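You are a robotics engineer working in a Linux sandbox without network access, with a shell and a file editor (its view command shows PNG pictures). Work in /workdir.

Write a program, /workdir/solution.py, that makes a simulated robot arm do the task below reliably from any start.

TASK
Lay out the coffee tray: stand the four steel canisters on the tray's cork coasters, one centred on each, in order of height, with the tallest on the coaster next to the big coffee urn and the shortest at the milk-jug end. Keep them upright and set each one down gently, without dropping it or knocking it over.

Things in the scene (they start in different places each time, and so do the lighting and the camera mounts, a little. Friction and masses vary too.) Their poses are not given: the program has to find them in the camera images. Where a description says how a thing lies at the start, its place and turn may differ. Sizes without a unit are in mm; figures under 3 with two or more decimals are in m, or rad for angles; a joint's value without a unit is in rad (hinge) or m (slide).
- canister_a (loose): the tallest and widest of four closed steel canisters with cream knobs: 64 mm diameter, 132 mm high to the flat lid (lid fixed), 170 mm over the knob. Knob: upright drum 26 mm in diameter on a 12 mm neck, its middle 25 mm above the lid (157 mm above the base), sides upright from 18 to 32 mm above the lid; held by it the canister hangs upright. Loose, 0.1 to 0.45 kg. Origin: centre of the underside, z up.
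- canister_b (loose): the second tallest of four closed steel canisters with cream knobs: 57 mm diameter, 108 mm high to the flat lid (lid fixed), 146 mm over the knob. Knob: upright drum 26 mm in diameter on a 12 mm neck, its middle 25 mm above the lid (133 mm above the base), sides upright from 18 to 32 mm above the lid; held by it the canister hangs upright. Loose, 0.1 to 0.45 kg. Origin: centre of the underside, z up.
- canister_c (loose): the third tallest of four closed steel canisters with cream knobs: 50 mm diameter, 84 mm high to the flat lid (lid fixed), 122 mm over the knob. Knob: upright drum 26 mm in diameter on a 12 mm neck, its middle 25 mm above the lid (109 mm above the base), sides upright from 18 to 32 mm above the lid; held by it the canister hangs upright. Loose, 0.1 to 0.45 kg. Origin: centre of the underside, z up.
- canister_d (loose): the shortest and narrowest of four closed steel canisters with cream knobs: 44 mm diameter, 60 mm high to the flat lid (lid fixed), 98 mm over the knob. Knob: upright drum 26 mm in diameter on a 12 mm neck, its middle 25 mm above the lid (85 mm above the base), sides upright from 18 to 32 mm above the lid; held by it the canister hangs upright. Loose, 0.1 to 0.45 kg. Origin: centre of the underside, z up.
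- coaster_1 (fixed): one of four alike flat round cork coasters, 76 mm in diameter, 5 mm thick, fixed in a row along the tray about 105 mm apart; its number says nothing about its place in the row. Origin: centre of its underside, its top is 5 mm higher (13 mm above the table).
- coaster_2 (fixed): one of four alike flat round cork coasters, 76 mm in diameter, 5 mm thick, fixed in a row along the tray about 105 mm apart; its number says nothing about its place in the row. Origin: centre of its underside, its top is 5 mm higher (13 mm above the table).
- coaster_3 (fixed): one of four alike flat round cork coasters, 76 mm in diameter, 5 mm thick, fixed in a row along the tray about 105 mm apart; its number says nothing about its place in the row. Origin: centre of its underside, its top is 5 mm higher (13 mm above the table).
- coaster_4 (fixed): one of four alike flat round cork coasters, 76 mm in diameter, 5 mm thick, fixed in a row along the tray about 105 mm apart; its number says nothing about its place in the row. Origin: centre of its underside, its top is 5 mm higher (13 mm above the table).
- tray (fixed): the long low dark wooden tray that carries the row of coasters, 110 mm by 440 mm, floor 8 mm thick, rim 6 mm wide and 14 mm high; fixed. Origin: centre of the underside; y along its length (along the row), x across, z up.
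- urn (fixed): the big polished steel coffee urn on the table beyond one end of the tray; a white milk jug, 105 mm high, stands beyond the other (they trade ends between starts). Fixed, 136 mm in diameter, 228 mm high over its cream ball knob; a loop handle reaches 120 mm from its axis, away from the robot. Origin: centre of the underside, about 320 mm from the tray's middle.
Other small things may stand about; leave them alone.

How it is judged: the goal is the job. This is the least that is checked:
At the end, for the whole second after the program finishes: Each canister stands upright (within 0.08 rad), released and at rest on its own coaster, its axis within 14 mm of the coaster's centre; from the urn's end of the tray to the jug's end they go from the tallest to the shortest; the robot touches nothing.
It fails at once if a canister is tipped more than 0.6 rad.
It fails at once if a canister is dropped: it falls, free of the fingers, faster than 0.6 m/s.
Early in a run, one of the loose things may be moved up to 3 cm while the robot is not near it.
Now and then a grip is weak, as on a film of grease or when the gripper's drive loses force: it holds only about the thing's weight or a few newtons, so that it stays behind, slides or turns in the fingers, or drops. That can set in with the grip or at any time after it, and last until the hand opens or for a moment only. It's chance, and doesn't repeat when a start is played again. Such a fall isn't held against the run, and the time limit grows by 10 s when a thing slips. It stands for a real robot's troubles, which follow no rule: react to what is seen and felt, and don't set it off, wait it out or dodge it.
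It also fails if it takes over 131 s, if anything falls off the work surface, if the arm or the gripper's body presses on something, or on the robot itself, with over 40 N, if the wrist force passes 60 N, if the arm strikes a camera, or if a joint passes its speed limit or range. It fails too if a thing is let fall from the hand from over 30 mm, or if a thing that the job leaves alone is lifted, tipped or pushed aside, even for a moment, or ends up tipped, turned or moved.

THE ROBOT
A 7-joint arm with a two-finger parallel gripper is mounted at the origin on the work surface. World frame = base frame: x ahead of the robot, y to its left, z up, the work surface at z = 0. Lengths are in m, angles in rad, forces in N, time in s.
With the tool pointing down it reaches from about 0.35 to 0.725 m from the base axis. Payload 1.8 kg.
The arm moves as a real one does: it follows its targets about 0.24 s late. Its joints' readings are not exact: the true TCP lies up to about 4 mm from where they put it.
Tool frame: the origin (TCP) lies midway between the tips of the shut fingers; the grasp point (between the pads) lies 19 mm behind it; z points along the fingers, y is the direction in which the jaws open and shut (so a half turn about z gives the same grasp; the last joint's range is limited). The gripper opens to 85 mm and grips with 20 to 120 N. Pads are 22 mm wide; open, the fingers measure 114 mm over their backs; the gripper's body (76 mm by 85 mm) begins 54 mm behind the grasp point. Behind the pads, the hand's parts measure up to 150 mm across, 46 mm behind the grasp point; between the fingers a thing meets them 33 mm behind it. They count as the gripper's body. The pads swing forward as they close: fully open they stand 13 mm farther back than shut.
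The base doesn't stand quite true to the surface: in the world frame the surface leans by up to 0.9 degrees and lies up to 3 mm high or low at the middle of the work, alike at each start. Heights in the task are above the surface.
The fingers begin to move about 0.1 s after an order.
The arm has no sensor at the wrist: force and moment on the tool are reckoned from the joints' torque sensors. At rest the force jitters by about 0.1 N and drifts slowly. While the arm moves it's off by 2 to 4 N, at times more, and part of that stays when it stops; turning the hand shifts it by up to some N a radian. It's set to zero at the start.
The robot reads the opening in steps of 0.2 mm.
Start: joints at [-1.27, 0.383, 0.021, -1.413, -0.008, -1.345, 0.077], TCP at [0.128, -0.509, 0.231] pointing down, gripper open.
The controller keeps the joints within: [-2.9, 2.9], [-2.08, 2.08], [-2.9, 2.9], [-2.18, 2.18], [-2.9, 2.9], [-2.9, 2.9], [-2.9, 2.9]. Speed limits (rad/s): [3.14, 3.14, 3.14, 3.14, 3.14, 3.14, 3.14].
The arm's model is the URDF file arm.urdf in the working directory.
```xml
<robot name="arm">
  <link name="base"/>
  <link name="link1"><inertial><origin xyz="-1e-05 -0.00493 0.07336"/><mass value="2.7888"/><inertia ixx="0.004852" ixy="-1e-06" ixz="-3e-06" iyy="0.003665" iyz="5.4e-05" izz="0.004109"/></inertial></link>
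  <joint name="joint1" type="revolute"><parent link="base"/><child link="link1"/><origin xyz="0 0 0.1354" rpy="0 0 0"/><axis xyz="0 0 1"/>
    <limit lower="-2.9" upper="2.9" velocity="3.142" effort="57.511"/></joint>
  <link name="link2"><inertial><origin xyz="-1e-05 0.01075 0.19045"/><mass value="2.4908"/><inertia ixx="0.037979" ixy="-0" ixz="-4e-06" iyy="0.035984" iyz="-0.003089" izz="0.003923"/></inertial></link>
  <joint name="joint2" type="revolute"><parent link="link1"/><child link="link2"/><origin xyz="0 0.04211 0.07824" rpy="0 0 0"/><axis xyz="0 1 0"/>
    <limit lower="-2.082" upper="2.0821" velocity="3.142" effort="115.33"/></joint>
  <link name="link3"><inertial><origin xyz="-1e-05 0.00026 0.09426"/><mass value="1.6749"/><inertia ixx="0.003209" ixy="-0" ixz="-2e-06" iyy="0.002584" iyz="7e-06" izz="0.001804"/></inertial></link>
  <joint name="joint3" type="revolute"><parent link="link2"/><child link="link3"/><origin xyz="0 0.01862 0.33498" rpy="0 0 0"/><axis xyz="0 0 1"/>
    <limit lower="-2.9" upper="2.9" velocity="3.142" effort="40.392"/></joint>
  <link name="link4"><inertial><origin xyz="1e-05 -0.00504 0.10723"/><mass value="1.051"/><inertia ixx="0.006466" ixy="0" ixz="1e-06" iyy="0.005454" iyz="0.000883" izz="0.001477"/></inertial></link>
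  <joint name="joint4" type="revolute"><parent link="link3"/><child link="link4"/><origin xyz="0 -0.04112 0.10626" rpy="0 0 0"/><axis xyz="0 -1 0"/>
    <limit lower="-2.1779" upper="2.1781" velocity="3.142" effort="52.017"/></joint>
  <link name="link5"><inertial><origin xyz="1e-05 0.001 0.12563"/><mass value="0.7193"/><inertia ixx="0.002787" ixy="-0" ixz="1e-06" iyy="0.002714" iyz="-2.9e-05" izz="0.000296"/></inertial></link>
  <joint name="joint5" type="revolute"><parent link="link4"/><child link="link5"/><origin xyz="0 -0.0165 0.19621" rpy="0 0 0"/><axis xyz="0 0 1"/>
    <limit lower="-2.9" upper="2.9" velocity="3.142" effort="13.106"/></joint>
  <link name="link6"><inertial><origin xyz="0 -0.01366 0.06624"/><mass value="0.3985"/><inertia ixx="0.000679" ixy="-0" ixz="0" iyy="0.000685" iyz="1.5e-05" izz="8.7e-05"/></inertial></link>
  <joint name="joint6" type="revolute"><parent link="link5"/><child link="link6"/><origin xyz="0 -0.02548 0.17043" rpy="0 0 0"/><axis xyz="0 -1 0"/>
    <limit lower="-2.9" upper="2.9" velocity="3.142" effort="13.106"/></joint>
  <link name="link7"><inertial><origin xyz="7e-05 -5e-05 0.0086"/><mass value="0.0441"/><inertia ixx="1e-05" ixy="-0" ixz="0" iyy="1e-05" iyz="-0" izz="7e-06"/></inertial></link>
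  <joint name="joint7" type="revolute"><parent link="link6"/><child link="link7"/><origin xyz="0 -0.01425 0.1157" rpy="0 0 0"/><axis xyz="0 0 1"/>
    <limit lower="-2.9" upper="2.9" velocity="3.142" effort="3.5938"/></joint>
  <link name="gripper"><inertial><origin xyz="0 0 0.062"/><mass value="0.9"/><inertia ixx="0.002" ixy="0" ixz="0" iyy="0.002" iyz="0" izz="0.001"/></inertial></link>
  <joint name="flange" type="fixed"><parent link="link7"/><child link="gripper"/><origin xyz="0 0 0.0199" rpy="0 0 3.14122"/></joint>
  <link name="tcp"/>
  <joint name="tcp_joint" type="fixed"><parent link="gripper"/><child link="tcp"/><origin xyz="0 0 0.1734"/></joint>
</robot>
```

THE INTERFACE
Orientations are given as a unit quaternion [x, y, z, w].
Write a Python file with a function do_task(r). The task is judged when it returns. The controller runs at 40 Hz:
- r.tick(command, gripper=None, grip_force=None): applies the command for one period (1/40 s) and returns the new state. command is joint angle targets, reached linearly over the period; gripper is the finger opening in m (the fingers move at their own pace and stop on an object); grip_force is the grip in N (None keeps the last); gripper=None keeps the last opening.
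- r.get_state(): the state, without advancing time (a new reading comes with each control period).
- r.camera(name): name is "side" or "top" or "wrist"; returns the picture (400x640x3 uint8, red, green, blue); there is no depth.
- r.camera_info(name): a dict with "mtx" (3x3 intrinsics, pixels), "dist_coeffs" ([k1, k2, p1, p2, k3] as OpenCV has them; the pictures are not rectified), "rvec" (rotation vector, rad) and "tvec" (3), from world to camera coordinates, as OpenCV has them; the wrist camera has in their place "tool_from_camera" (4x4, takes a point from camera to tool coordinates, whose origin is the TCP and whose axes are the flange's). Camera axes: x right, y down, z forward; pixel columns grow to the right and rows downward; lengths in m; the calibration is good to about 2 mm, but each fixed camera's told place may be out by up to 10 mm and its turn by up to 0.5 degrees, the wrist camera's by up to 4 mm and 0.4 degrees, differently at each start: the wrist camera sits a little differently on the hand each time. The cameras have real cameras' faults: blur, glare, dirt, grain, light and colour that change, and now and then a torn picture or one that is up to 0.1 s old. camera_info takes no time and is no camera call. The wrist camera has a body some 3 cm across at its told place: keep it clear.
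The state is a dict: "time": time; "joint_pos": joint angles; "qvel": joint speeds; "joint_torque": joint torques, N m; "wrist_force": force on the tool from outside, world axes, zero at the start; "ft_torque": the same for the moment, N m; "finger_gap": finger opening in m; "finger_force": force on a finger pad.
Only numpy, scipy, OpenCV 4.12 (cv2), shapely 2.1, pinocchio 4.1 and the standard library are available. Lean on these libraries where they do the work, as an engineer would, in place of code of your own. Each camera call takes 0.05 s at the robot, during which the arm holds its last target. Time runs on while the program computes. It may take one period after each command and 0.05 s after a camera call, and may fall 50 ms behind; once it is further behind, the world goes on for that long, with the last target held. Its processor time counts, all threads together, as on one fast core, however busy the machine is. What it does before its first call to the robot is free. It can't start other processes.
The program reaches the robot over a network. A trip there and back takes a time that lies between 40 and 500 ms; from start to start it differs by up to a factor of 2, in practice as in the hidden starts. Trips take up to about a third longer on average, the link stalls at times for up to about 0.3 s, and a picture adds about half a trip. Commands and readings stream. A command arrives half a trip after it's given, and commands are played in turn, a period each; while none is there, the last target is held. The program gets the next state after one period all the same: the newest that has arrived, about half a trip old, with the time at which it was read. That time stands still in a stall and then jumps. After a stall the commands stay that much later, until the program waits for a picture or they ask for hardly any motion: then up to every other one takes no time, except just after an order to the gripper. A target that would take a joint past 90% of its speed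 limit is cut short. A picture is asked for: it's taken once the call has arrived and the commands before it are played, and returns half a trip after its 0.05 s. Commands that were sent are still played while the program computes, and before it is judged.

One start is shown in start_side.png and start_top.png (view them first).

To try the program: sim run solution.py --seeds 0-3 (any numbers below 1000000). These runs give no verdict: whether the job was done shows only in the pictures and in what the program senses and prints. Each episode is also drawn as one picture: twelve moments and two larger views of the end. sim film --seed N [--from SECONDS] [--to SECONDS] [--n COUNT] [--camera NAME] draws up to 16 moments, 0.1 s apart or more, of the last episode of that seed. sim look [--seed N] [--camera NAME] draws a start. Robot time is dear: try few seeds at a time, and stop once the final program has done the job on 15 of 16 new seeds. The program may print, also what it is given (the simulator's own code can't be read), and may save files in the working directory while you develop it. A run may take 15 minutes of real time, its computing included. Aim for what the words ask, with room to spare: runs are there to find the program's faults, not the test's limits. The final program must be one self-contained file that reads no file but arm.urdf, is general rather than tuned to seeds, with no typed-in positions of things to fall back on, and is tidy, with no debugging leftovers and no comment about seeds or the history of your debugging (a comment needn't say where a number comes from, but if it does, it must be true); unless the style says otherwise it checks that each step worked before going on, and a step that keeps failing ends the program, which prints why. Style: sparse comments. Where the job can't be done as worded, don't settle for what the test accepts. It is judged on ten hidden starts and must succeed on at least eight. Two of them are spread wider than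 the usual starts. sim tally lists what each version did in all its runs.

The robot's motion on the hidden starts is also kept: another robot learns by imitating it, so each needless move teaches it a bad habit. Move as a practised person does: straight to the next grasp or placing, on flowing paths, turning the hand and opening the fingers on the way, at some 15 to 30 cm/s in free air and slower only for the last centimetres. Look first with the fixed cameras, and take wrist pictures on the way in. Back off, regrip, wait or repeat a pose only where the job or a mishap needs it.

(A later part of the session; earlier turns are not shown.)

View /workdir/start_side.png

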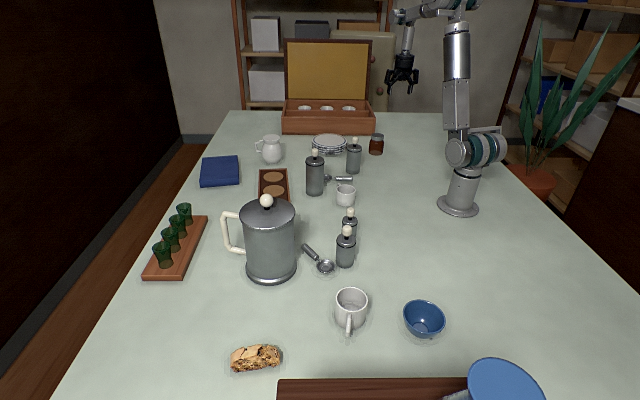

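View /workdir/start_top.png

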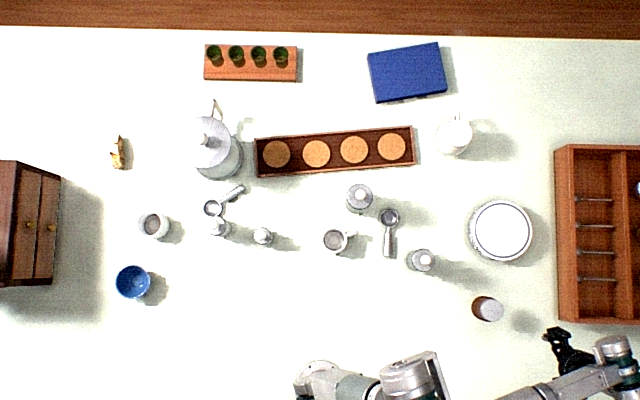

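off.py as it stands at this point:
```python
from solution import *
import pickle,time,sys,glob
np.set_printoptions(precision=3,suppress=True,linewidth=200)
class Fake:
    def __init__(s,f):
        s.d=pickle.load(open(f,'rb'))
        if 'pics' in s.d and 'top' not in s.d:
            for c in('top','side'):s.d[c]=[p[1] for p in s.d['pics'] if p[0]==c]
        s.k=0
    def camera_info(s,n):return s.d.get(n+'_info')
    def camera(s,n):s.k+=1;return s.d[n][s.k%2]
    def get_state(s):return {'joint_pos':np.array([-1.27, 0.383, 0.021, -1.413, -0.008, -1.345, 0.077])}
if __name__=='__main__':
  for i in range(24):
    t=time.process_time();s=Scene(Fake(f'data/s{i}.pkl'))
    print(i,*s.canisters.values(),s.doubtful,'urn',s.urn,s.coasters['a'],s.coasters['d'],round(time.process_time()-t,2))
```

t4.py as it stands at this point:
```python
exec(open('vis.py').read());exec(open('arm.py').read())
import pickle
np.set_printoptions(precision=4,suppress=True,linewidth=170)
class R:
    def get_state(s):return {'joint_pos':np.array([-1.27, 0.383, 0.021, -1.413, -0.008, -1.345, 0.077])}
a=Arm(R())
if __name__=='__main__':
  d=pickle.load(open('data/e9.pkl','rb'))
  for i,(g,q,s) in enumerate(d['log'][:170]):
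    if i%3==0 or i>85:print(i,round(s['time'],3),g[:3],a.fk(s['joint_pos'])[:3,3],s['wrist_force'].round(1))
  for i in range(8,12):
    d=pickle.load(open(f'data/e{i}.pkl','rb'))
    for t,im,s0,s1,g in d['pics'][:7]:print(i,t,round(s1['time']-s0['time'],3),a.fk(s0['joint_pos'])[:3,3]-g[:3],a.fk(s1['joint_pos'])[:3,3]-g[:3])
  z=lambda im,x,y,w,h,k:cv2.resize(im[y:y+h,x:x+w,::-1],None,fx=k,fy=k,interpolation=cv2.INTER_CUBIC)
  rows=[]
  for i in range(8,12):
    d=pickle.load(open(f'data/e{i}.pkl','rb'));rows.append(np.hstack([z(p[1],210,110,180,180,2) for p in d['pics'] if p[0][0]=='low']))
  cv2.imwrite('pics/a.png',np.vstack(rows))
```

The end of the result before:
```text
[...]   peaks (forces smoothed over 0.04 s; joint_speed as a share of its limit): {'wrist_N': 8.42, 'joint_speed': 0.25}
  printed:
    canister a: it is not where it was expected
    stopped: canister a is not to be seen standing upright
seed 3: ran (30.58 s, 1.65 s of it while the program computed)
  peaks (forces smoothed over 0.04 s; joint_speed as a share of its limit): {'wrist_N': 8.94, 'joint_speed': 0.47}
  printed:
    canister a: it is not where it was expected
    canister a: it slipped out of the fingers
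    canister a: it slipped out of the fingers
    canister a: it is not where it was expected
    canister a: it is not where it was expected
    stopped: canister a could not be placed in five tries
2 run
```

```bash
cd /workdir; cat > rep.py <<'E'
from off import *
def load(i):return pickle.load(open(f'data/r{i}.pkl','rb'))
arm=Arm(Fake('data/s0.pkl'))
def fits(i):
    d=load(i)
    for e in d['ev']:
        t=d['log'][min(e[1],len(d['log'])-1)][2]['time']
        if e[0]=='fit':print('      fit pic',e[2]-1,'prior',e[3],'reach',e[4],'->',(e[5]*1000).round(1),'%.2f'%e[6],'rel',((e[5]-e[7])*1000).round(1))
        else:print('%.2f'%t,e[0],e[1])
def sheet(i,idx=None,cols=3):
    d=load(i);P=[(k,p) for k,p in enumerate(d['pics']) if p[0]=='wrist' and (idx is None or k in idx)][:12];ims=[]
    for k,p in P:
        im=p[1][:,:,::-1].copy();cv2.putText(im,f'{k} t={p[3]["time"]:.1f}',(5,20),0,.6,(0,0,255),2);ims.append(im)
    while len(ims)%cols:ims.append(ims[0]*0)
    cv2.imwrite('pics/a.png',np.vstack([np.hstack(ims[j:j+cols]) for j in range(0,len(ims),cols)]))
def trace(i,a,b,st=1):
    for k,(q,g,s) in list(enumerate(load(i)['log']))[a:b:st]:
        print(k,'%.2f'%s['time'],(arm.tool(q)[:3,3]*1000).round(1),(arm.tool(s['joint_pos'])[:3,3]*1000).round(1),s['wrist_force'].round(1),'%.1f %.1f'%(s['finger_gap']*1000,s['finger_force']),g.get('gripper'))
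E
python -c "
from rep import *
fits(3);sheet(3)" | head -90
```

View /workdir/pics/a.png

```text
1.54 pick 0
1.54 follow 0
4.85 look 126
      fit pic 4 prior [0.396 0.156 0.   ] reach 0.055 -> [400.6 161.7   4. ] 1.33 rel [   7.3   13.2 -206.8]
4.85 follow 126
5.71 look 153
      fit pic 5 prior [0.401 0.162 0.   ] reach 0.02 -> [405.9 157.6   1.8] 0.24 rel [   5.6   -3.8 -147.8]
5.71 recover 153
5.71 release 153
5.72 follow 154
6.91 scan 201
7.46 look 210
      fit pic 6 prior [ 0.504 -0.112  0.   ] reach 0.008 -> [ 503.5 -111.3    3. ] 0.75 rel [ 103.  -273.2 -293.7]
      fit pic 6 prior [0.352 0.168 0.   ] reach 0.008 -> [355.9 166.8  11.8] 0.48 rel [ -44.6    5.  -284.9]
      fit pic 6 prior [ 0.448 -0.028  0.   ] reach 0.008 -> [449.4 -22.4  11.4] 0.41 rel [  48.9 -184.3 -285.3]
      fit pic 6 prior [0.38  0.164 0.   ] reach 0.008 -> [380.1 164.7   5.1] 1.28 rel [ -20.4    2.8 -291.6]
      fit pic 6 prior [0.368 0.168 0.   ] reach 0.008 -> [367.6 166.8   1.4] 0.71 rel [ -32.9    4.9 -295.3]
7.46 pick 210
7.46 follow 210
8.57 look 248
      fit pic 7 prior [0.38  0.165 0.   ] reach 0.055 -> [380.  164.2   4.2] 1.33 rel [   0.2   -0.7 -215.8]
8.57 follow 248
9.41 look 275
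      fit pic 8 prior [0.38  0.164 0.   ] reach 0.02 -> [378.4 164.4   1.3] 1.01 rel [  -1.5   -0.3 -148.9]
9.41 grip 275
      fit pic 8 prior [0.368 0.167 0.   ] reach 0.045 -> [365.8 165.4   3.7] 0.40 rel [ -14.1    0.8 -146.5]
9.88 place 293
9.88 follow 293
10.50 recover 318
10.50 release 318
11.29 scan 336
11.29 look 336
      fit pic 9 prior [0.356 0.168 0.   ] reach 0.008 -> [355.8 167.1   3.8] 0.54 rel [ -39.2   12.1 -222.6]
      fit pic 9 prior [0.292 0.228 0.   ] reach 0.008 -> [288.6 229.4  -5.5] 0.36 rel [-106.4   74.5 -231.9]
      fit pic 9 prior [0.34  0.168 0.   ] reach 0.008 -> [347.8 167.9  11.9] 0.46 rel [ -47.2   12.9 -214.5]
      fit pic 9 prior [0.352 0.28  0.   ] reach 0.008 -> [351.5 280.   -1.8] 0.34 rel [ -43.5  125.  -228.2]
      fit pic 9 prior [0.38  0.164 0.   ] reach 0.008 -> [379.3 163.4   3.3] 1.34 rel [ -15.7    8.4 -223.1]
      fit pic 9 prior [0.364 0.168 0.   ] reach 0.008 -> [367.9 167.2   6.6] 0.52 rel [ -27.1   12.2 -219.8]
      fit pic 9 prior [0.356 0.056 0.   ] reach 0.008 -> [359.4  59.6   6. ] 0.35 rel [ -35.6  -95.4 -220.4]
11.29 pick 336
11.29 follow 336
12.53 look 379
      fit pic 10 prior [0.379 0.163 0.   ] reach 0.055 -> [379.6 164.2   4.5] 1.32 rel [  -0.4   -0.7 -215.1]
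12.53 follow 379
13.36 look 406
      fit pic 11 prior [0.38  0.164 0.   ] reach 0.02 -> [378.8 163.4   1.9] 1.00 rel [  -0.7   -1.  -148.8]
13.36 grip 406
      fit pic 11 prior [0.368 0.167 0.   ] reach 0.045 -> [365.8 164.6   3.6] 0.42 rel [ -13.6    0.2 -147.1]
13.80 place 424
13.80 follow 424
14.41 recover 448
14.41 release 448
15.38 scan 466
15.38 look 466
      fit pic 12 prior [0.352 0.168 0.   ] reach 0.008 -> [353.3 166.6   5. ] 0.53 rel [ -38.9    9.6 -218.9]
      fit pic 12 prior [0.292 0.228 0.   ] reach 0.008 -> [286.1 230.6  -7.3] 0.35 rel [-106.1   73.5 -231.3]
      fit pic 12 prior [0.34  0.168 0.   ] reach 0.008 -> [344.7 167.3  11.7] 0.46 rel [ -47.5   10.2 -212.3]
      fit pic 12 prior [ 0.448 -0.028  0.   ] reach 0.008 -> [454.5 -25.2   0.8] 0.41 rel [  62.3 -182.2 -223.2]
      fit pic 12 prior [0.376 0.164 0.   ] reach 0.008 -> [376.7 163.4   3.6] 1.35 rel [ -15.5    6.3 -220.3]
      fit pic 12 prior [0.364 0.168 0.   ] reach 0.008 -> [366.3 166.2   7.1] 0.51 rel [ -25.9    9.1 -216.8]
      fit pic 12 prior [0.356 0.06  0.   ] reach 0.008 -> [356.8  61.5   3. ] 0.37 rel [ -35.4  -95.6 -221. ]
15.38 pick 466
15.38 follow 466
16.59 look 508
      fit pic 13 prior [0.377 0.163 0.   ] reach 0.055 -> [377.5 163.    4.1] 1.34 rel [  -0.1   -1.5 -214.1]
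16.59 follow 508
17.44 look 535
      fit pic 14 prior [0.377 0.163 0.   ] reach 0.02 -> [376.3 162.9   1.7] 1.03 rel [  -1.    -0.6 -148.3]
17.44 grip 535
      fit pic 14 prior [0.368 0.167 0.   ] reach 0.045 -> [362.4 164.2   2. ] 0.40 rel [ -14.8    0.7 -148. ]
17.89 place 553
17.89 follow 553
20.14 look 636
      fit pic 15 prior [0.607 0.038 0.067] reach 0.012 -> [605.5  37.6  67.6] 0.57 rel [  -1.5    0.1 -142.4]
      fit pic 15 prior [0.628 0.036 0.   ] reach 0.045 -> [629.5  46.1   0. ] 0.48 rel [  22.4    8.5 -210.1]
20.14 follow 636
20.68 touch_down 658
21.62 release 695
22.05 look 706
      fit pic 16 prior [0.629 0.046 0.013] reach 0.025 -> [627.8  45.6  11.9] 0.49 rel [  -4.1   -0.3 -141.3]
22.05 recover 706
22.05 release 706
22.07 follow 707
23.38 scan 759
23.90 look 765
      fit pic 17 prior [ 0.504 -0.116  0.   ] reach 0.008 -> [ 504.4 -114.5    4.6] 0.90 rel [ -97.7 -158.1 -295.6]
      fit pic 17 prior [ 0.488 -0.128  0.   ] reach 0.008 -> [ 479.9 -133.6  -11.9] 0.51 rel [-122.1 -177.2 -312.2]
      fit pic 17 prior [0.612 0.056 0.013] reach 0.008 -> [617.7  54.2  24.9] 0.48 rel [  15.7   10.6 -275.4]
      fit pic 17 prior [ 0.66  -0.176  0.013] reach 0.008 -> [ 660.3 -173.7    1.5] 0.34 rel [  58.2 -217.3 -298.8]
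      fit pic 17 prior [0.628 0.052 0.013] reach 0.008 -> [632.3  45.5  24. ] 0.63 rel [  30.2    2.  -276.3]
```

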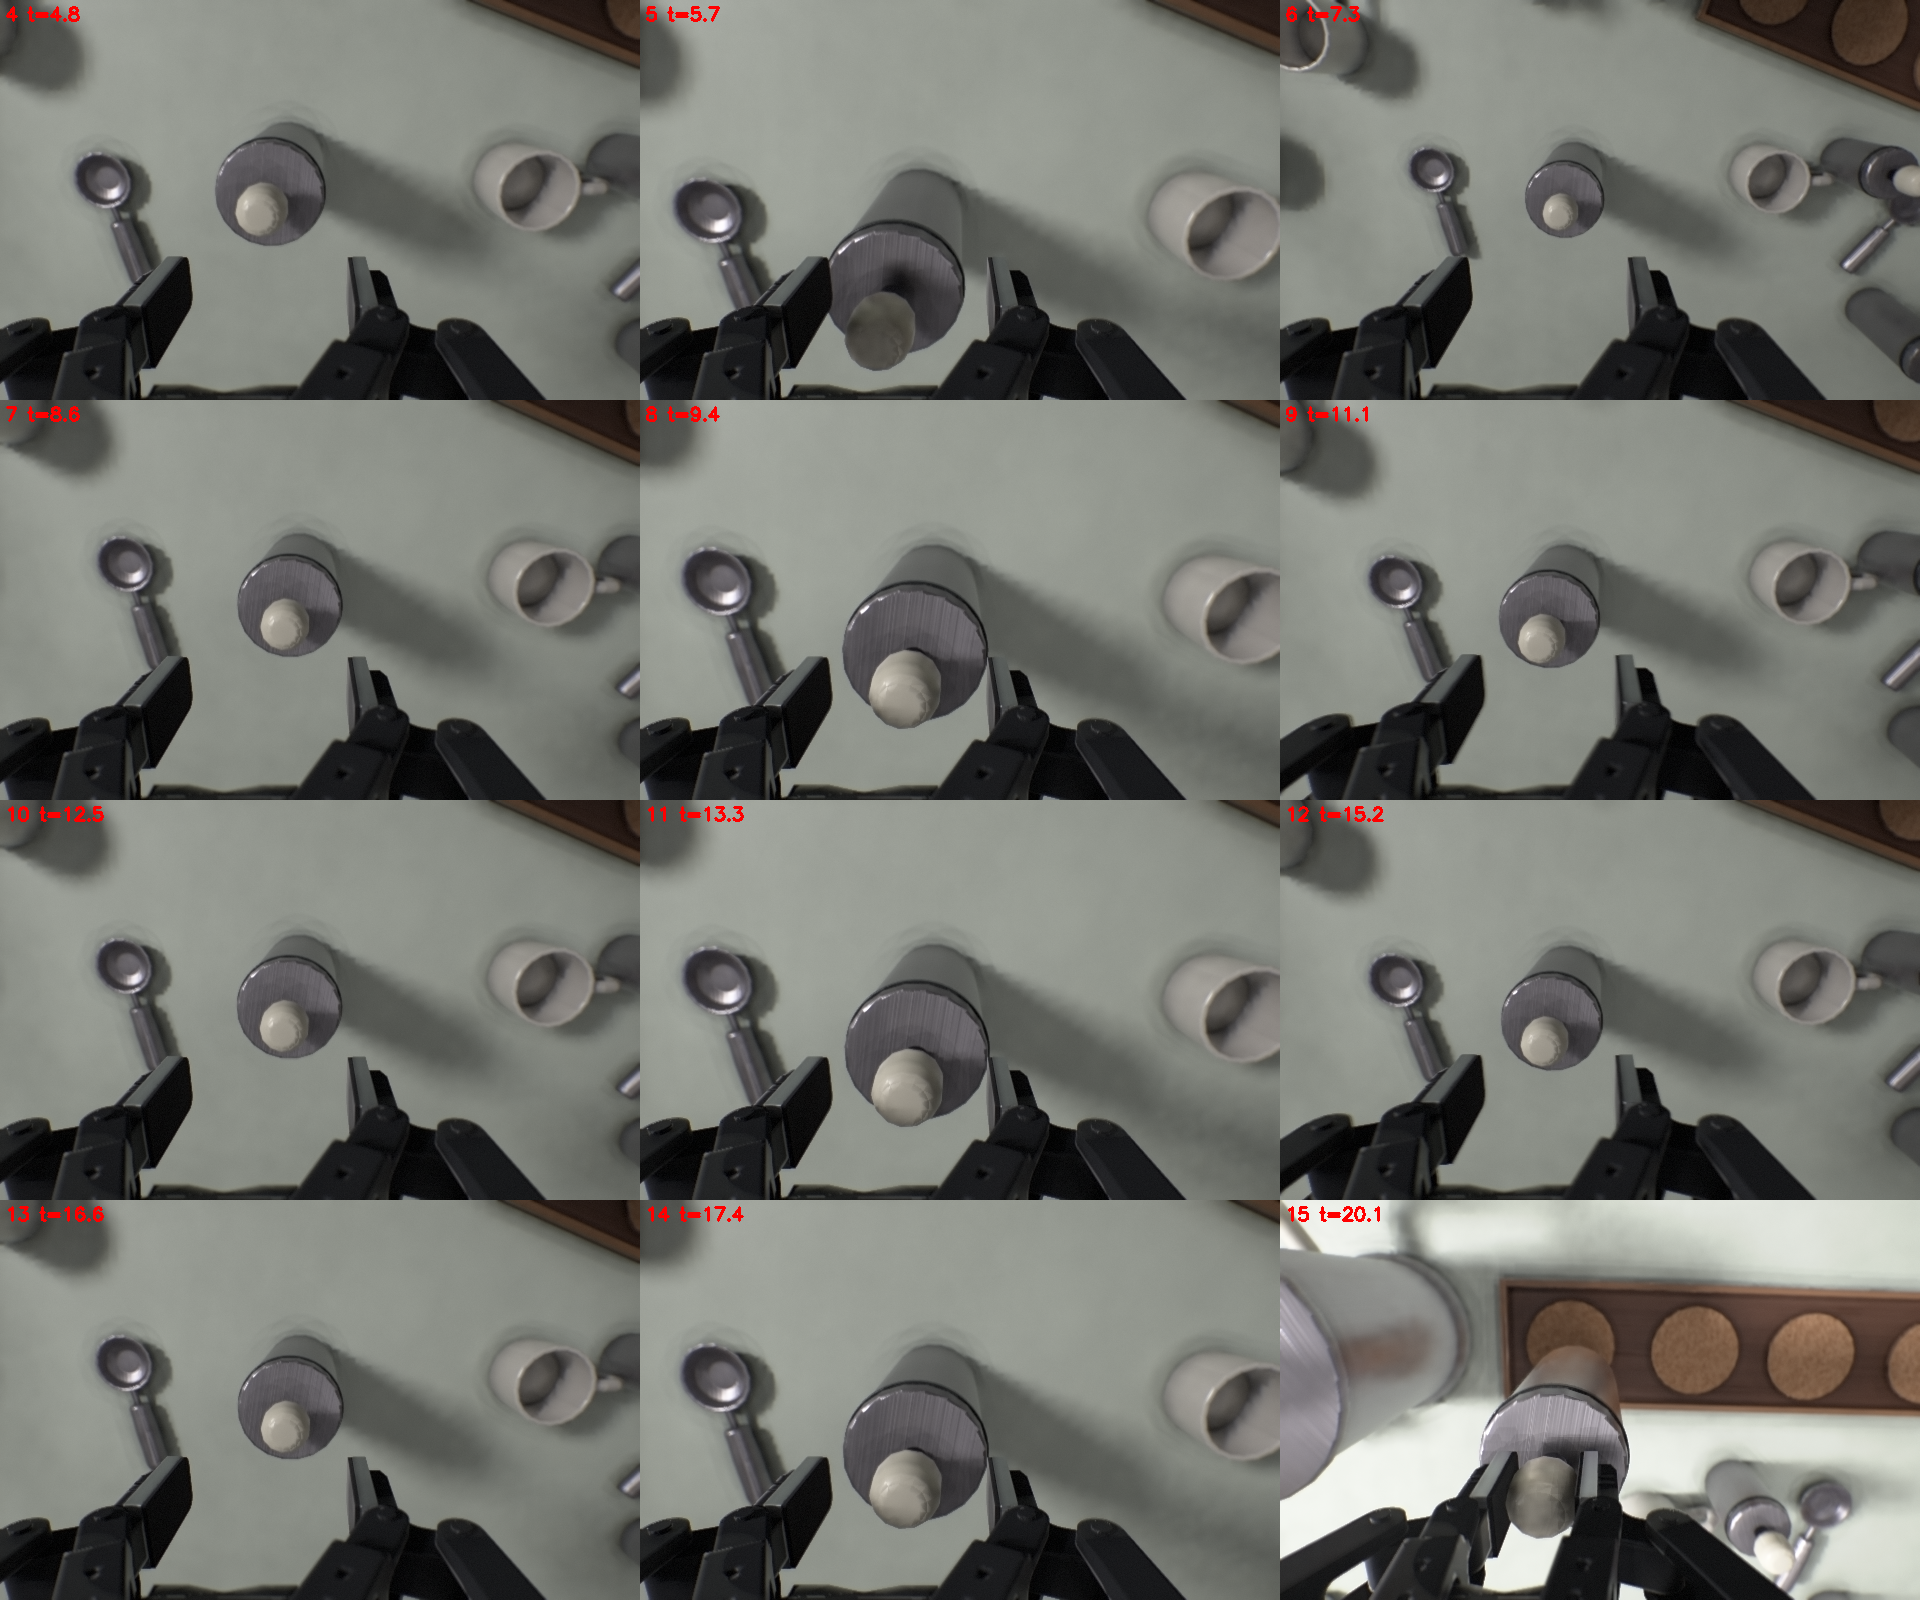

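```bash
cd /workdir; python -c "
from rep import *
trace(3,268,322);print();trace(3,420,450,2);print();trace(3,548,585,2);print();trace(3,636,710,2);fits(2)
ims=[]
for i,ks in((3,(16,17,19)),(2,(6,7,8))):
  P=load(i)['pics'];ims.append(np.hstack([P[k][1] for k in ks]))
cv2.imwrite('pics/a.png',np.vstack(ims)[:,:,::-1])
" | head -170
```

View /workdir/pics/a.png

```text
268 9.08 [380.  164.2 144.4] [379.9 164.8 166.7] [-1.9  0.6 -1.2] 60.0 0.0 None
269 9.11 [380.  164.2 143.9] [379.9 164.8 164.3] [-1.7  0.1 -1.3] 60.0 0.0 None
270 9.13 [380.  164.2 143.5] [379.9 164.8 162. ] [-2.  -0.5 -0.8] 60.0 0.0 None
271 9.16 [380.  164.2 143. ] [379.8 164.9 159.8] [-2.5 -0.5 -1.1] 60.0 0.0 None
272 9.18 [380.  164.2 143. ] [379.7 164.9 158.3] [-2.3 -0.4 -1.1] 60.0 0.0 None
273 9.21 [380.  164.2 143. ] [379.7 164.9 155.7] [-2.9 -0.5 -1. ] 60.0 0.0 None
274 9.23 [380.  164.2 143. ] [379.8 164.8 153.9] [-2.7 -0.5 -0.7] 60.0 0.0 None
275 9.41 [380.  164.2 143. ] [379.9 164.4 146.1] [-3.  -0.5 -1.4] 60.0 0.0 0.0
276 9.45 [380.  164.2 143. ] [379.9 164.4 145.3] [-3.3 -0.6 -1.1] 60.0 0.0 0.0
277 9.47 [380.  164.2 143. ] [380.  164.4 144.9] [-3.2 -0.6 -1. ] 60.0 0.0 0.0
278 9.49 [380.  164.2 143. ] [380.  164.3 144.6] [-3.1 -0.5 -0.9] 60.0 0.0 0.0
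279 9.53 [380.  164.2 143. ] [380.  164.3 144.3] [-3.  -0.5 -0.8] 60.0 0.0 0.0
280 9.55 [380.  164.2 143. ] [380.  164.3 144. ] [-3.  -0.5 -0.6] 60.0 0.0 0.0
281 9.57 [380.  164.2 143. ] [380.1 164.3 143.9] [-2.9 -0.5 -0.6] 59.5 0.0 0.0
282 9.60 [380.  164.2 143. ] [380.1 164.2 143.7] [-3.  -0.5 -0.8] 56.4 0.0 0.0
283 9.62 [380.  164.2 143. ] [380.1 164.2 143.6] [-2.8 -0.4 -0.8] 53.0 0.0 0.0
284 9.65 [380.  164.2 143. ] [380.1 164.2 143.5] [-2.9 -0.5 -0.9] 49.3 0.0 0.0
285 9.67 [380.  164.2 143. ] [380.1 164.2 143.4] [-2.8 -0.4 -0.8] 46.8 0.0 0.0
286 9.70 [380.  164.2 143. ] [380.1 164.2 143.3] [-3.  -0.4 -0.7] 41.9 0.0 0.0
287 9.72 [380.  164.2 143. ] [380.1 164.2 143.3] [-2.8 -0.4 -0.6] 39.4 0.0 0.0
288 9.75 [380.  164.2 143. ] [380.1 164.2 143.2] [-2.8 -0.5 -0.6] 34.3 0.0 0.0
289 9.78 [380.  164.2 143. ] [380.1 164.2 143.2] [-2.9 -0.5 -0.6] 30.5 0.0 0.0
290 9.80 [380.  164.2 143. ] [380.1 164.2 143.2] [-2.4 -1.4  1.9] 26.8 1.5 0.0
291 9.82 [380.  164.2 143. ] [380.  164.7 143.3] [-2.8  0.5  1.5] 24.6 40.5 0.0
292 9.85 [380.  164.2 143. ] [379.8 164.7 143.3] [-4.6 -0.2  2.8] 24.6 40.5 0.0
293 9.88 [380.  164.2 143.9] [380.  164.6 143.3] [-3.1  0.   3. ] 24.6 40.5 None
294 9.90 [380.  164.2 144.8] [379.9 164.5 143.3] [-3.4 -0.2  1.4] 24.6 40.4 None
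295 9.93 [380.  164.2 145.7] [380.  164.7 143.3] [-3.4  0.2  2.8] 24.6 40.5 None
296 9.95 [380.  164.2 146.7] [379.9 164.6 143.3] [-3.3  0.1  2. ] 24.6 40.5 None
297 9.97 [380.  164.2 148.5] [379.9 164.6 143.3] [-3.3 -0.1  1.8] 24.6 40.4 None
298 10.00 [380.  164.2 150.8] [380.  164.6 143.3] [-3.3  0.2  2.5] 24.6 40.5 None
299 10.03 [380.  164.2 153.6] [379.9 164.7 143.2] [-3.  -0.   1.3] 24.6 40.4 None
300 10.05 [380.  164.2 156.8] [379.9 164.7 143.2] [-3.3  0.3  2. ] 24.6 40.5 None
301 10.07 [380.  164.2 160.5] [379.9 164.7 143.2] [-3.   0.4  0.9] 24.6 40.4 None
302 10.10 [380.  164.2 164.6] [379.9 164.7 143.2] [-2.8  0.5  0.7] 25.1 23.3 None
303 10.12 [380.  164.2 169.1] [379.9 164.7 143.2] [-2.8  0.4 -0. ] 25.3 21.5 None
304 10.15 [380.  164.2 174. ] [379.9 164.7 143.2] [-2.8  0.2 -0.5] 25.3 19.6 None
305 10.18 [380.2 164.1 179.4] [379.7 164.5 143.2] [-1.2  0.8 -2.9] 25.3 18.8 None
306 10.20 [380.4 164.  184.7] [378.8 164.1 143.7] [-2.1  0.  -4.2] 25.3 18.7 None
307 10.22 [380.8 163.8 189.9] [378.1 163.6 144.7] [-2.5 -0.6 -4.8] 25.3 18.3 None
308 10.25 [381.5 163.4 194.8] [377.9 163.4 146.3] [-2.7 -1.1 -5.3] 25.3 17.7 None
309 10.28 [382.2 163.  199.5] [378.1 163.4 148.5] [-2.2 -1.  -5.3] 25.3 16.8 None
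310 10.29 [383.2 162.5 204.1] [378.2 163.3 150.3] [-2.  -1.3 -4.9] 25.3 16.2 None
311 10.32 [384.4 161.8 208.4] [378.4 163.4 154.3] [-3.1 -0.8 -5.1] 25.3 13.9 None
312 10.35 [385.7 161.1 212.5] [378.7 163.5 157.7] [-3.2 -1.2 -4.9] 25.3 11.8 None
313 10.38 [387.2 160.2 216.2] [379.  163.6 161.4] [-3.2 -0.7 -5.2] 25.3 9.4 None
314 10.41 [389.  159.3 219.7] [379.4 163.7 166.6] [-3.4  0.3 -5.4] 25.0 8.7 None
315 10.42 [390.9 158.2 222.9] [379.4 163.7 167.9] [-4.   0.1 -5.1] 24.6 9.3 None
316 10.45 [392.9 157.1 225.9] [380.1 163.5 173.6] [-4.6  0.2 -3.3] 20.3 0.0 None
317 10.47 [395.2 155.8 228.6] [380.8 162.9 178. ] [-4.  -1.1 -3.1] 16.3 0.0 None
318 10.50 [395.2 155.8 228.6] [381.7 162.3 182.4] [-3.8 -0.9 -1.9] 12.2 0.0 0.06
319 10.53 [395.2 155.8 228.6] [382.5 162.  186.7] [-3.1 -0.5 -2.4] 8.2 0.0 0.06
320 10.55 [395.2 155.8 228.6] [383.2 161.9 190.9] [-2.7 -0.1 -2.9] 4.2 0.0 0.06
321 10.57 [395.2 155.8 228.6] [383.6 161.8 193.7] [-3.2  0.1 -2.9] 1.6 0.0 0.06

420 13.71 [379.6 164.2 143. ] [379.7 164.1 143.2] [-1.9 -0.2 -1.8] 31.8 0.0 0.0
422 13.76 [379.6 164.2 143. ] [379.7 164.  143.4] [-3.7 -1.3  1.8] 24.6 41.1 0.0
424 13.80 [379.6 164.2 143.9] [379.7 164.  143.3] [-4.2 -0.9  3.6] 24.6 40.9 None
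426 13.86 [379.6 164.2 145.8] [379.8 164.  143.4] [-2.2 -0.3  1. ] 24.6 40.6 None
428 13.89 [379.6 164.2 148.6] [379.8 164.  143.4] [-2.2 -0.2  0.8] 24.6 40.7 None
430 13.96 [379.6 164.2 153.7] [379.7 164.  143.3] [-2.5 -0.3  1.2] 24.6 40.7 None
432 14.01 [379.6 164.2 160.6] [379.7 164.  143.3] [-2.7 -0.3  1.6] 24.6 40.7 None
434 14.06 [379.6 164.2 169.3] [379.7 164.  143.4] [-1.9  0.1  1.3] 24.6 40.7 None
436 14.11 [379.7 164.1 179.6] [379.7 164.  143.4] [-1.3  0.2 -2.2] 24.6 40.5 None
438 14.16 [380.4 163.7 190.2] [377.8 163.7 144.3] [-1.9  0.7 -6.5] 24.6 39.6 None
440 14.21 [381.9 162.9 199.9] [376.2 163.2 147.7] [-1.6  0.2 -6.6] 24.6 39.4 None
442 14.26 [384.  161.7 208.8] [376.2 163.1 153.5] [-2.3 -0.3 -7.7] 24.3 39.4 None
444 14.31 [386.9 160.2 216.5] [377.2 163.3 160.6] [-2.  -0.5 -7.6] 23.9 39.3 None
446 14.36 [390.5 158.2 223.1] [377.9 163.4 168.6] [-1.8 -0.7 -6.8] 22.3 39.0 None
448 14.41 [392.5 157.  226. ] [379.  162.7 177.7] [-1.7 -1.7 -3.1] 14.6 0.0 0.06

548 17.77 [377.5 163.  143. ] [377.5 163.1 143.2] [-1.7  0.6  0.1] 34.3 0.0 0.0
550 17.81 [377.5 163.  143. ] [377.5 163.1 143.2] [-1.7  0.6  0.1] 28.1 0.0 0.0
552 17.87 [377.5 163.  143. ] [377.4 163.2 143.3] [-3.4  0.4  4.5] 24.6 41.2 0.0
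554 17.92 [377.5 163.  144.8] [377.6 163.2 143.3] [-1.4  1.   2. ] 24.6 40.9 None
556 17.97 [377.5 163.  146.7] [377.5 163.2 143.3] [-2.6  0.5  3.5] 24.6 41.0 None
558 18.02 [377.5 163.  150.7] [377.5 163.2 143.3] [-2.3  0.6  2.9] 24.6 40.9 None
560 18.07 [377.5 163.  156.8] [377.5 163.2 143.3] [-2.4  0.4  3.5] 24.6 41.0 None
562 18.12 [377.5 163.  164.5] [377.5 163.2 143.3] [-2.1  0.7  3.2] 24.6 40.9 None
564 18.17 [377.5 163.  174. ] [377.5 163.2 143.3] [-1.6  0.8  2.9] 24.6 40.9 None
566 18.21 [377.9 162.8 184.7] [377.  163.1 143.5] [-0.2  0.9 -3.3] 24.6 40.3 None
568 18.26 [378.9 162.3 194.8] [374.8 162.7 144.8] [-1.  -0.1 -6.3] 24.6 40.2 None
570 18.32 [380.7 161.3 204.1] [372.4 162.  149.9] [-3.2 -1.1 -5.4] 24.6 40.2 None
572 18.37 [383.1 160.  212.3] [373.1 161.9 156.3] [-1.  -0.7 -6.9] 24.6 40.2 None
574 18.41 [386.3 158.3 219.4] [374.4 161.9 162.6] [-1.2 -2.2 -7.2] 24.6 40.2 None
576 18.47 [390.3 156.1 225.8] [377.1 162.5 172.4] [-0.7 -1.5 -7.6] 24.6 40.2 None
578 18.52 [395.5 153.3 231.2] [378.  162.6 181. ] [-0.5 -2.2 -7.1] 24.6 40.2 None
580 18.57 [401.2 150.1 235.3] [378.9 162.2 189.3] [-1.5 -1.  -7. ] 24.6 40.2 None
582 18.61 [407.8 146.6 238. ] [379.8 161.1 196.1] [-1.5  0.1 -6.9] 24.6 40.2 None
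584 18.67 [414.9 142.7 239.5] [382.2 158.8 205.1] [-3.7  0.5 -6.8] 24.6 40.2 None

636 20.14 [613.2  35.3 182.9] [613.1  36.  198.1] [-1.4 -0.3 -5.3] 24.6 40.2 None
638 20.18 [615.   36.4 180.6] [613.2  36.  194.5] [-2.  -1.4 -4.4] 24.6 40.2 None
640 20.24 [617.8  38.  178.4] [612.4  36.5 190.6] [-3.1 -1.1 -5.1] 24.6 40.2 None
642 20.29 [620.7  39.8 176.6] [611.9  36.7 188.5] [-3.  -1.  -4.9] 24.6 40.2 None
644 20.34 [623.6  41.5 174.8] [612.3  36.6 186.7] [-4.4 -0.9 -4.3] 24.6 40.2 None
646 20.39 [626.5  43.3 172.9] [613.5  36.7 184.9] [-3.7 -0.9 -4.3] 24.6 40.2 None
648 20.44 [629.   44.8 170.9] [615.1  37.3 182.4] [-3.4 -0.4 -4.9] 24.6 40.2 None
650 20.48 [630.6  45.8 168.8] [616.2  37.9 179.6] [-2.5 -0.5 -6.4] 24.6 40.2 None
652 20.53 [630.9  46.  166.4] [617.3  38.7 176.9] [-3.1 -1.  -6.1] 24.6 40.2 None
654 20.59 [630.9  46.  164. ] [618.8  39.7 174.8] [-2.6 -0.9 -5.7] 24.6 40.2 None
656 20.64 [630.9  46.  162.5] [621.4  40.6 173.3] [-3.  -1.  -5.6] 24.6 40.2 None
658 20.68 [630.9  46.  161.6] [623.8  41.6 171.8] [-3.  -1.3 -5.1] 24.6 40.2 None
660 20.74 [630.9  46.  160.9] [627.9  43.4 169.7] [-1.7 -1.1 -5.1] 24.6 40.2 None
662 20.79 [630.9  46.  160.1] [629.1  44.7 167.9] [-2.2 -1.3 -5.6] 24.6 40.2 None
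664 20.85 [630.9  46.  159.4] [629.4  45.8 165.8] [-2.6 -1.6 -5.5] 24.6 40.2 None
666 20.89 [630.9  46.  158.6] [628.9  46.6 164.6] [-2.1 -1.5 -5.6] 24.6 40.2 None
668 20.94 [630.9  46.  157.9] [629.   47.7 163.6] [-2.1 -1.1 -5.3] 24.6 40.2 None
670 20.99 [630.9  46.  157.1] [629.8  48.7 162.8] [-2.3 -0.6 -5.7] 24.6 40.2 None
672 21.04 [630.9  46.  156.4] [630.9  48.5 162.2] [-2.1 -0.3 -5.5] 24.6 40.2 None
674 21.09 [630.9  46.  155.6] [632.2  47.4 161.9] [-2.5 -0.9 -5.7] 24.6 40.2 None
676 21.14 [630.9  46.  154.9] [633.1  46.5 161.5] [-2.5 -0.5 -5.1] 24.6 40.2 None
678 21.19 [630.9  46.  154.1] [633.7  46.3 160.8] [-2.5 -0.3 -4.9] 24.6 40.2 None
680 21.24 [630.9  46.  153.4] [633.4  46.2 159.6] [-2.4 -0.6 -4.8] 24.6 40.2 None
682 21.28 [630.9  46.  152.6] [632.9  45.9 158.7] [-2.4 -0.9 -4.4] 24.6 40.2 None
684 21.34 [630.9  46.  151.9] [631.8  45.7 157.4] [-1.7 -0.9 -4.6] 24.6 40.2 None
686 21.39 [630.9  46.  151.1] [631.   45.8 156.4] [-1.1 -1.4 -4.5] 24.6 40.2 None
688 21.45 [630.9  46.  150.4] [630.4  45.9 155.3] [-1.3 -1.4 -4.5] 24.6 40.2 None
690 21.49 [630.9  46.  149.6] [630.5  46.  154.6] [-1.2 -0.7  0.2] 24.6 40.9 None
692 21.54 [630.9  46.  148.9] [630.8  46.  154.6] [-2.2 -1.1  0.1] 24.6 40.7 None
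694 21.59 [630.9  46.  154.6] [631.1  46.1 154.6] [-3.  -1.4  2.2] 24.6 40.9 None
696 21.64 [630.9  46.  154.6] [631.4  46.3 154.6] [-3.5 -1.4  4.8] 24.6 41.0 0.06
698 21.69 [630.9  46.  154.6] [631.6  46.1 154.6] [-4.  -1.2  7.6] 24.6 41.4 0.06
700 21.74 [630.9  46.  154.6] [631.6  46.  154.6] [-3.9 -1.1  8.6] 24.6 41.4 0.06
702 21.79 [630.9  46.  154.6] [631.9  46.1 154.2] [-1.4 -1.2  0.5] 27.1 0.0 0.06
704 21.84 [630.9  46.  154.6] [632.5  46.6 152.9] [-1.5 -0.7 -0.5] 34.3 0.0 0.06
706 22.05 [630.9  46.  154.6] [630.7  44.7 153.3] [-0.7 -0.9 -0.8] 60.0 0.0 0.06
708 22.10 [630.9  46.  156.4] [630.3  45.5 153.1] [-1.2 -0.2 -1.2] 60.0 0.0 0.06
1.77 pick 0
1.77 follow 0
5.64 look 143
      fit pic 4 prior [0.372 0.268 0.   ] reach 0.055 -> [362.8 251.9   5.7] 1.29 rel [  -9.     0.5 -207.9]
5.64 follow 143
6.53 look 172
      fit pic 5 prior [0.363 0.252 0.   ] reach 0.02 -> [362.3 262.    1.3] 1.12 rel [  -0.2    9.6 -148.5]
6.53 follow 172
6.96 look 183
      fit pic 6 prior [0.362 0.262 0.   ] reach 0.02 -> [362.6 262.9   1.3] 1.05 rel [   0.4    8.8 -141. ]
6.96 grip 183
      fit pic 6 prior [0.424 0.2   0.   ] reach 0.045 -> [414.1 195.8   1.2] 1.10 rel [  51.8  -58.3 -141.1]
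7.42 place 201
7.42 follow 201
10.57 look 318
      fit pic 7 prior [0.657 0.156 0.08 ] reach 0.012 -> [656.8 155.8  79.9] 0.56 rel [  -0.3   -0.3 -143.5]
      fit pic 7 prior [0.671 0.157 0.   ] reach 0.045 -> [668.8 153.5   0. ] 0.38 rel [  11.8   -2.7 -223.4]
10.57 follow 318
11.03 touch_down 336
12.00 release 375
12.44 look 386
      fit pic 8 prior [0.669 0.153 0.013] reach 0.025 -> [670.  154.8  16.9] 0.45 rel [   0.3    0.3 -135.4]
12.44 recover 386
12.44 release 386
12.47 follow 387
13.97 scan 447
14.52 look 455
      fit pic 9 prior [0.412 0.192 0.   ] reach 0.008 -> [412.1 193.3  -2. ] 0.82 rel [-176.    59.2 -303.3]
      fit pic 9 prior [0.672 0.164 0.013] reach 0.008 -> [671.2 160.6  24.3] 0.55 rel [  83.1   26.5 -277.1]
      fit pic 9 prior [0.428 0.192 0.   ] reach 0.008 -> [420.2 194.5 -12. ] 0.54 rel [-167.9   60.4 -313.3]
      fit pic 9 prior [0.536 0.02  0.   ] reach 0.008 -> [536.7  20.9  -0.8] 0.73 rel [ -51.4 -113.2 -302.2]
      fit pic 9 prior [0.54  0.028 0.   ] reach 0.008 -> [538.2  24.6  -6.8] 0.39 rel [ -49.9 -109.5 -308.2]
      fit pic 9 prior [0.668 0.    0.013] reach 0.008 -> [666.6   2.    3.9] 0.37 rel [  78.5 -132.1 -297.5]
14.52 follow 455
16.19 scan 522
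16.71 look 530
      fit pic 10 prior [0.416 0.196 0.   ] reach 0.008 -> [414.5 196.    4.3] 1.00 rel [  90.2  -72.8 -295.9]
      fit pic 10 prior [0.412 0.204 0.   ] reach 0.008 -> [413.8 198.4 -12. ] 0.74 rel [  89.5  -70.5 -312.2]
      fit pic 10 prior [0.412 0.204 0.   ] reach 0.008 -> [413.9 204.1 -12. ] 0.56 rel [  89.6  -64.8 -312.2]
      fit pic 10 prior [0.408 0.212 0.   ] reach 0.008 -> [411.2 207.7 -11.8] 0.42 rel [  87.   -61.2 -312.1]
      fit pic 10 prior [0.416 0.156 0.   ] reach 0.008 -> [416.4 150.5 -11. ] 0.28 rel [  92.1 -118.3 -311.2]
16.71 follow 530
```

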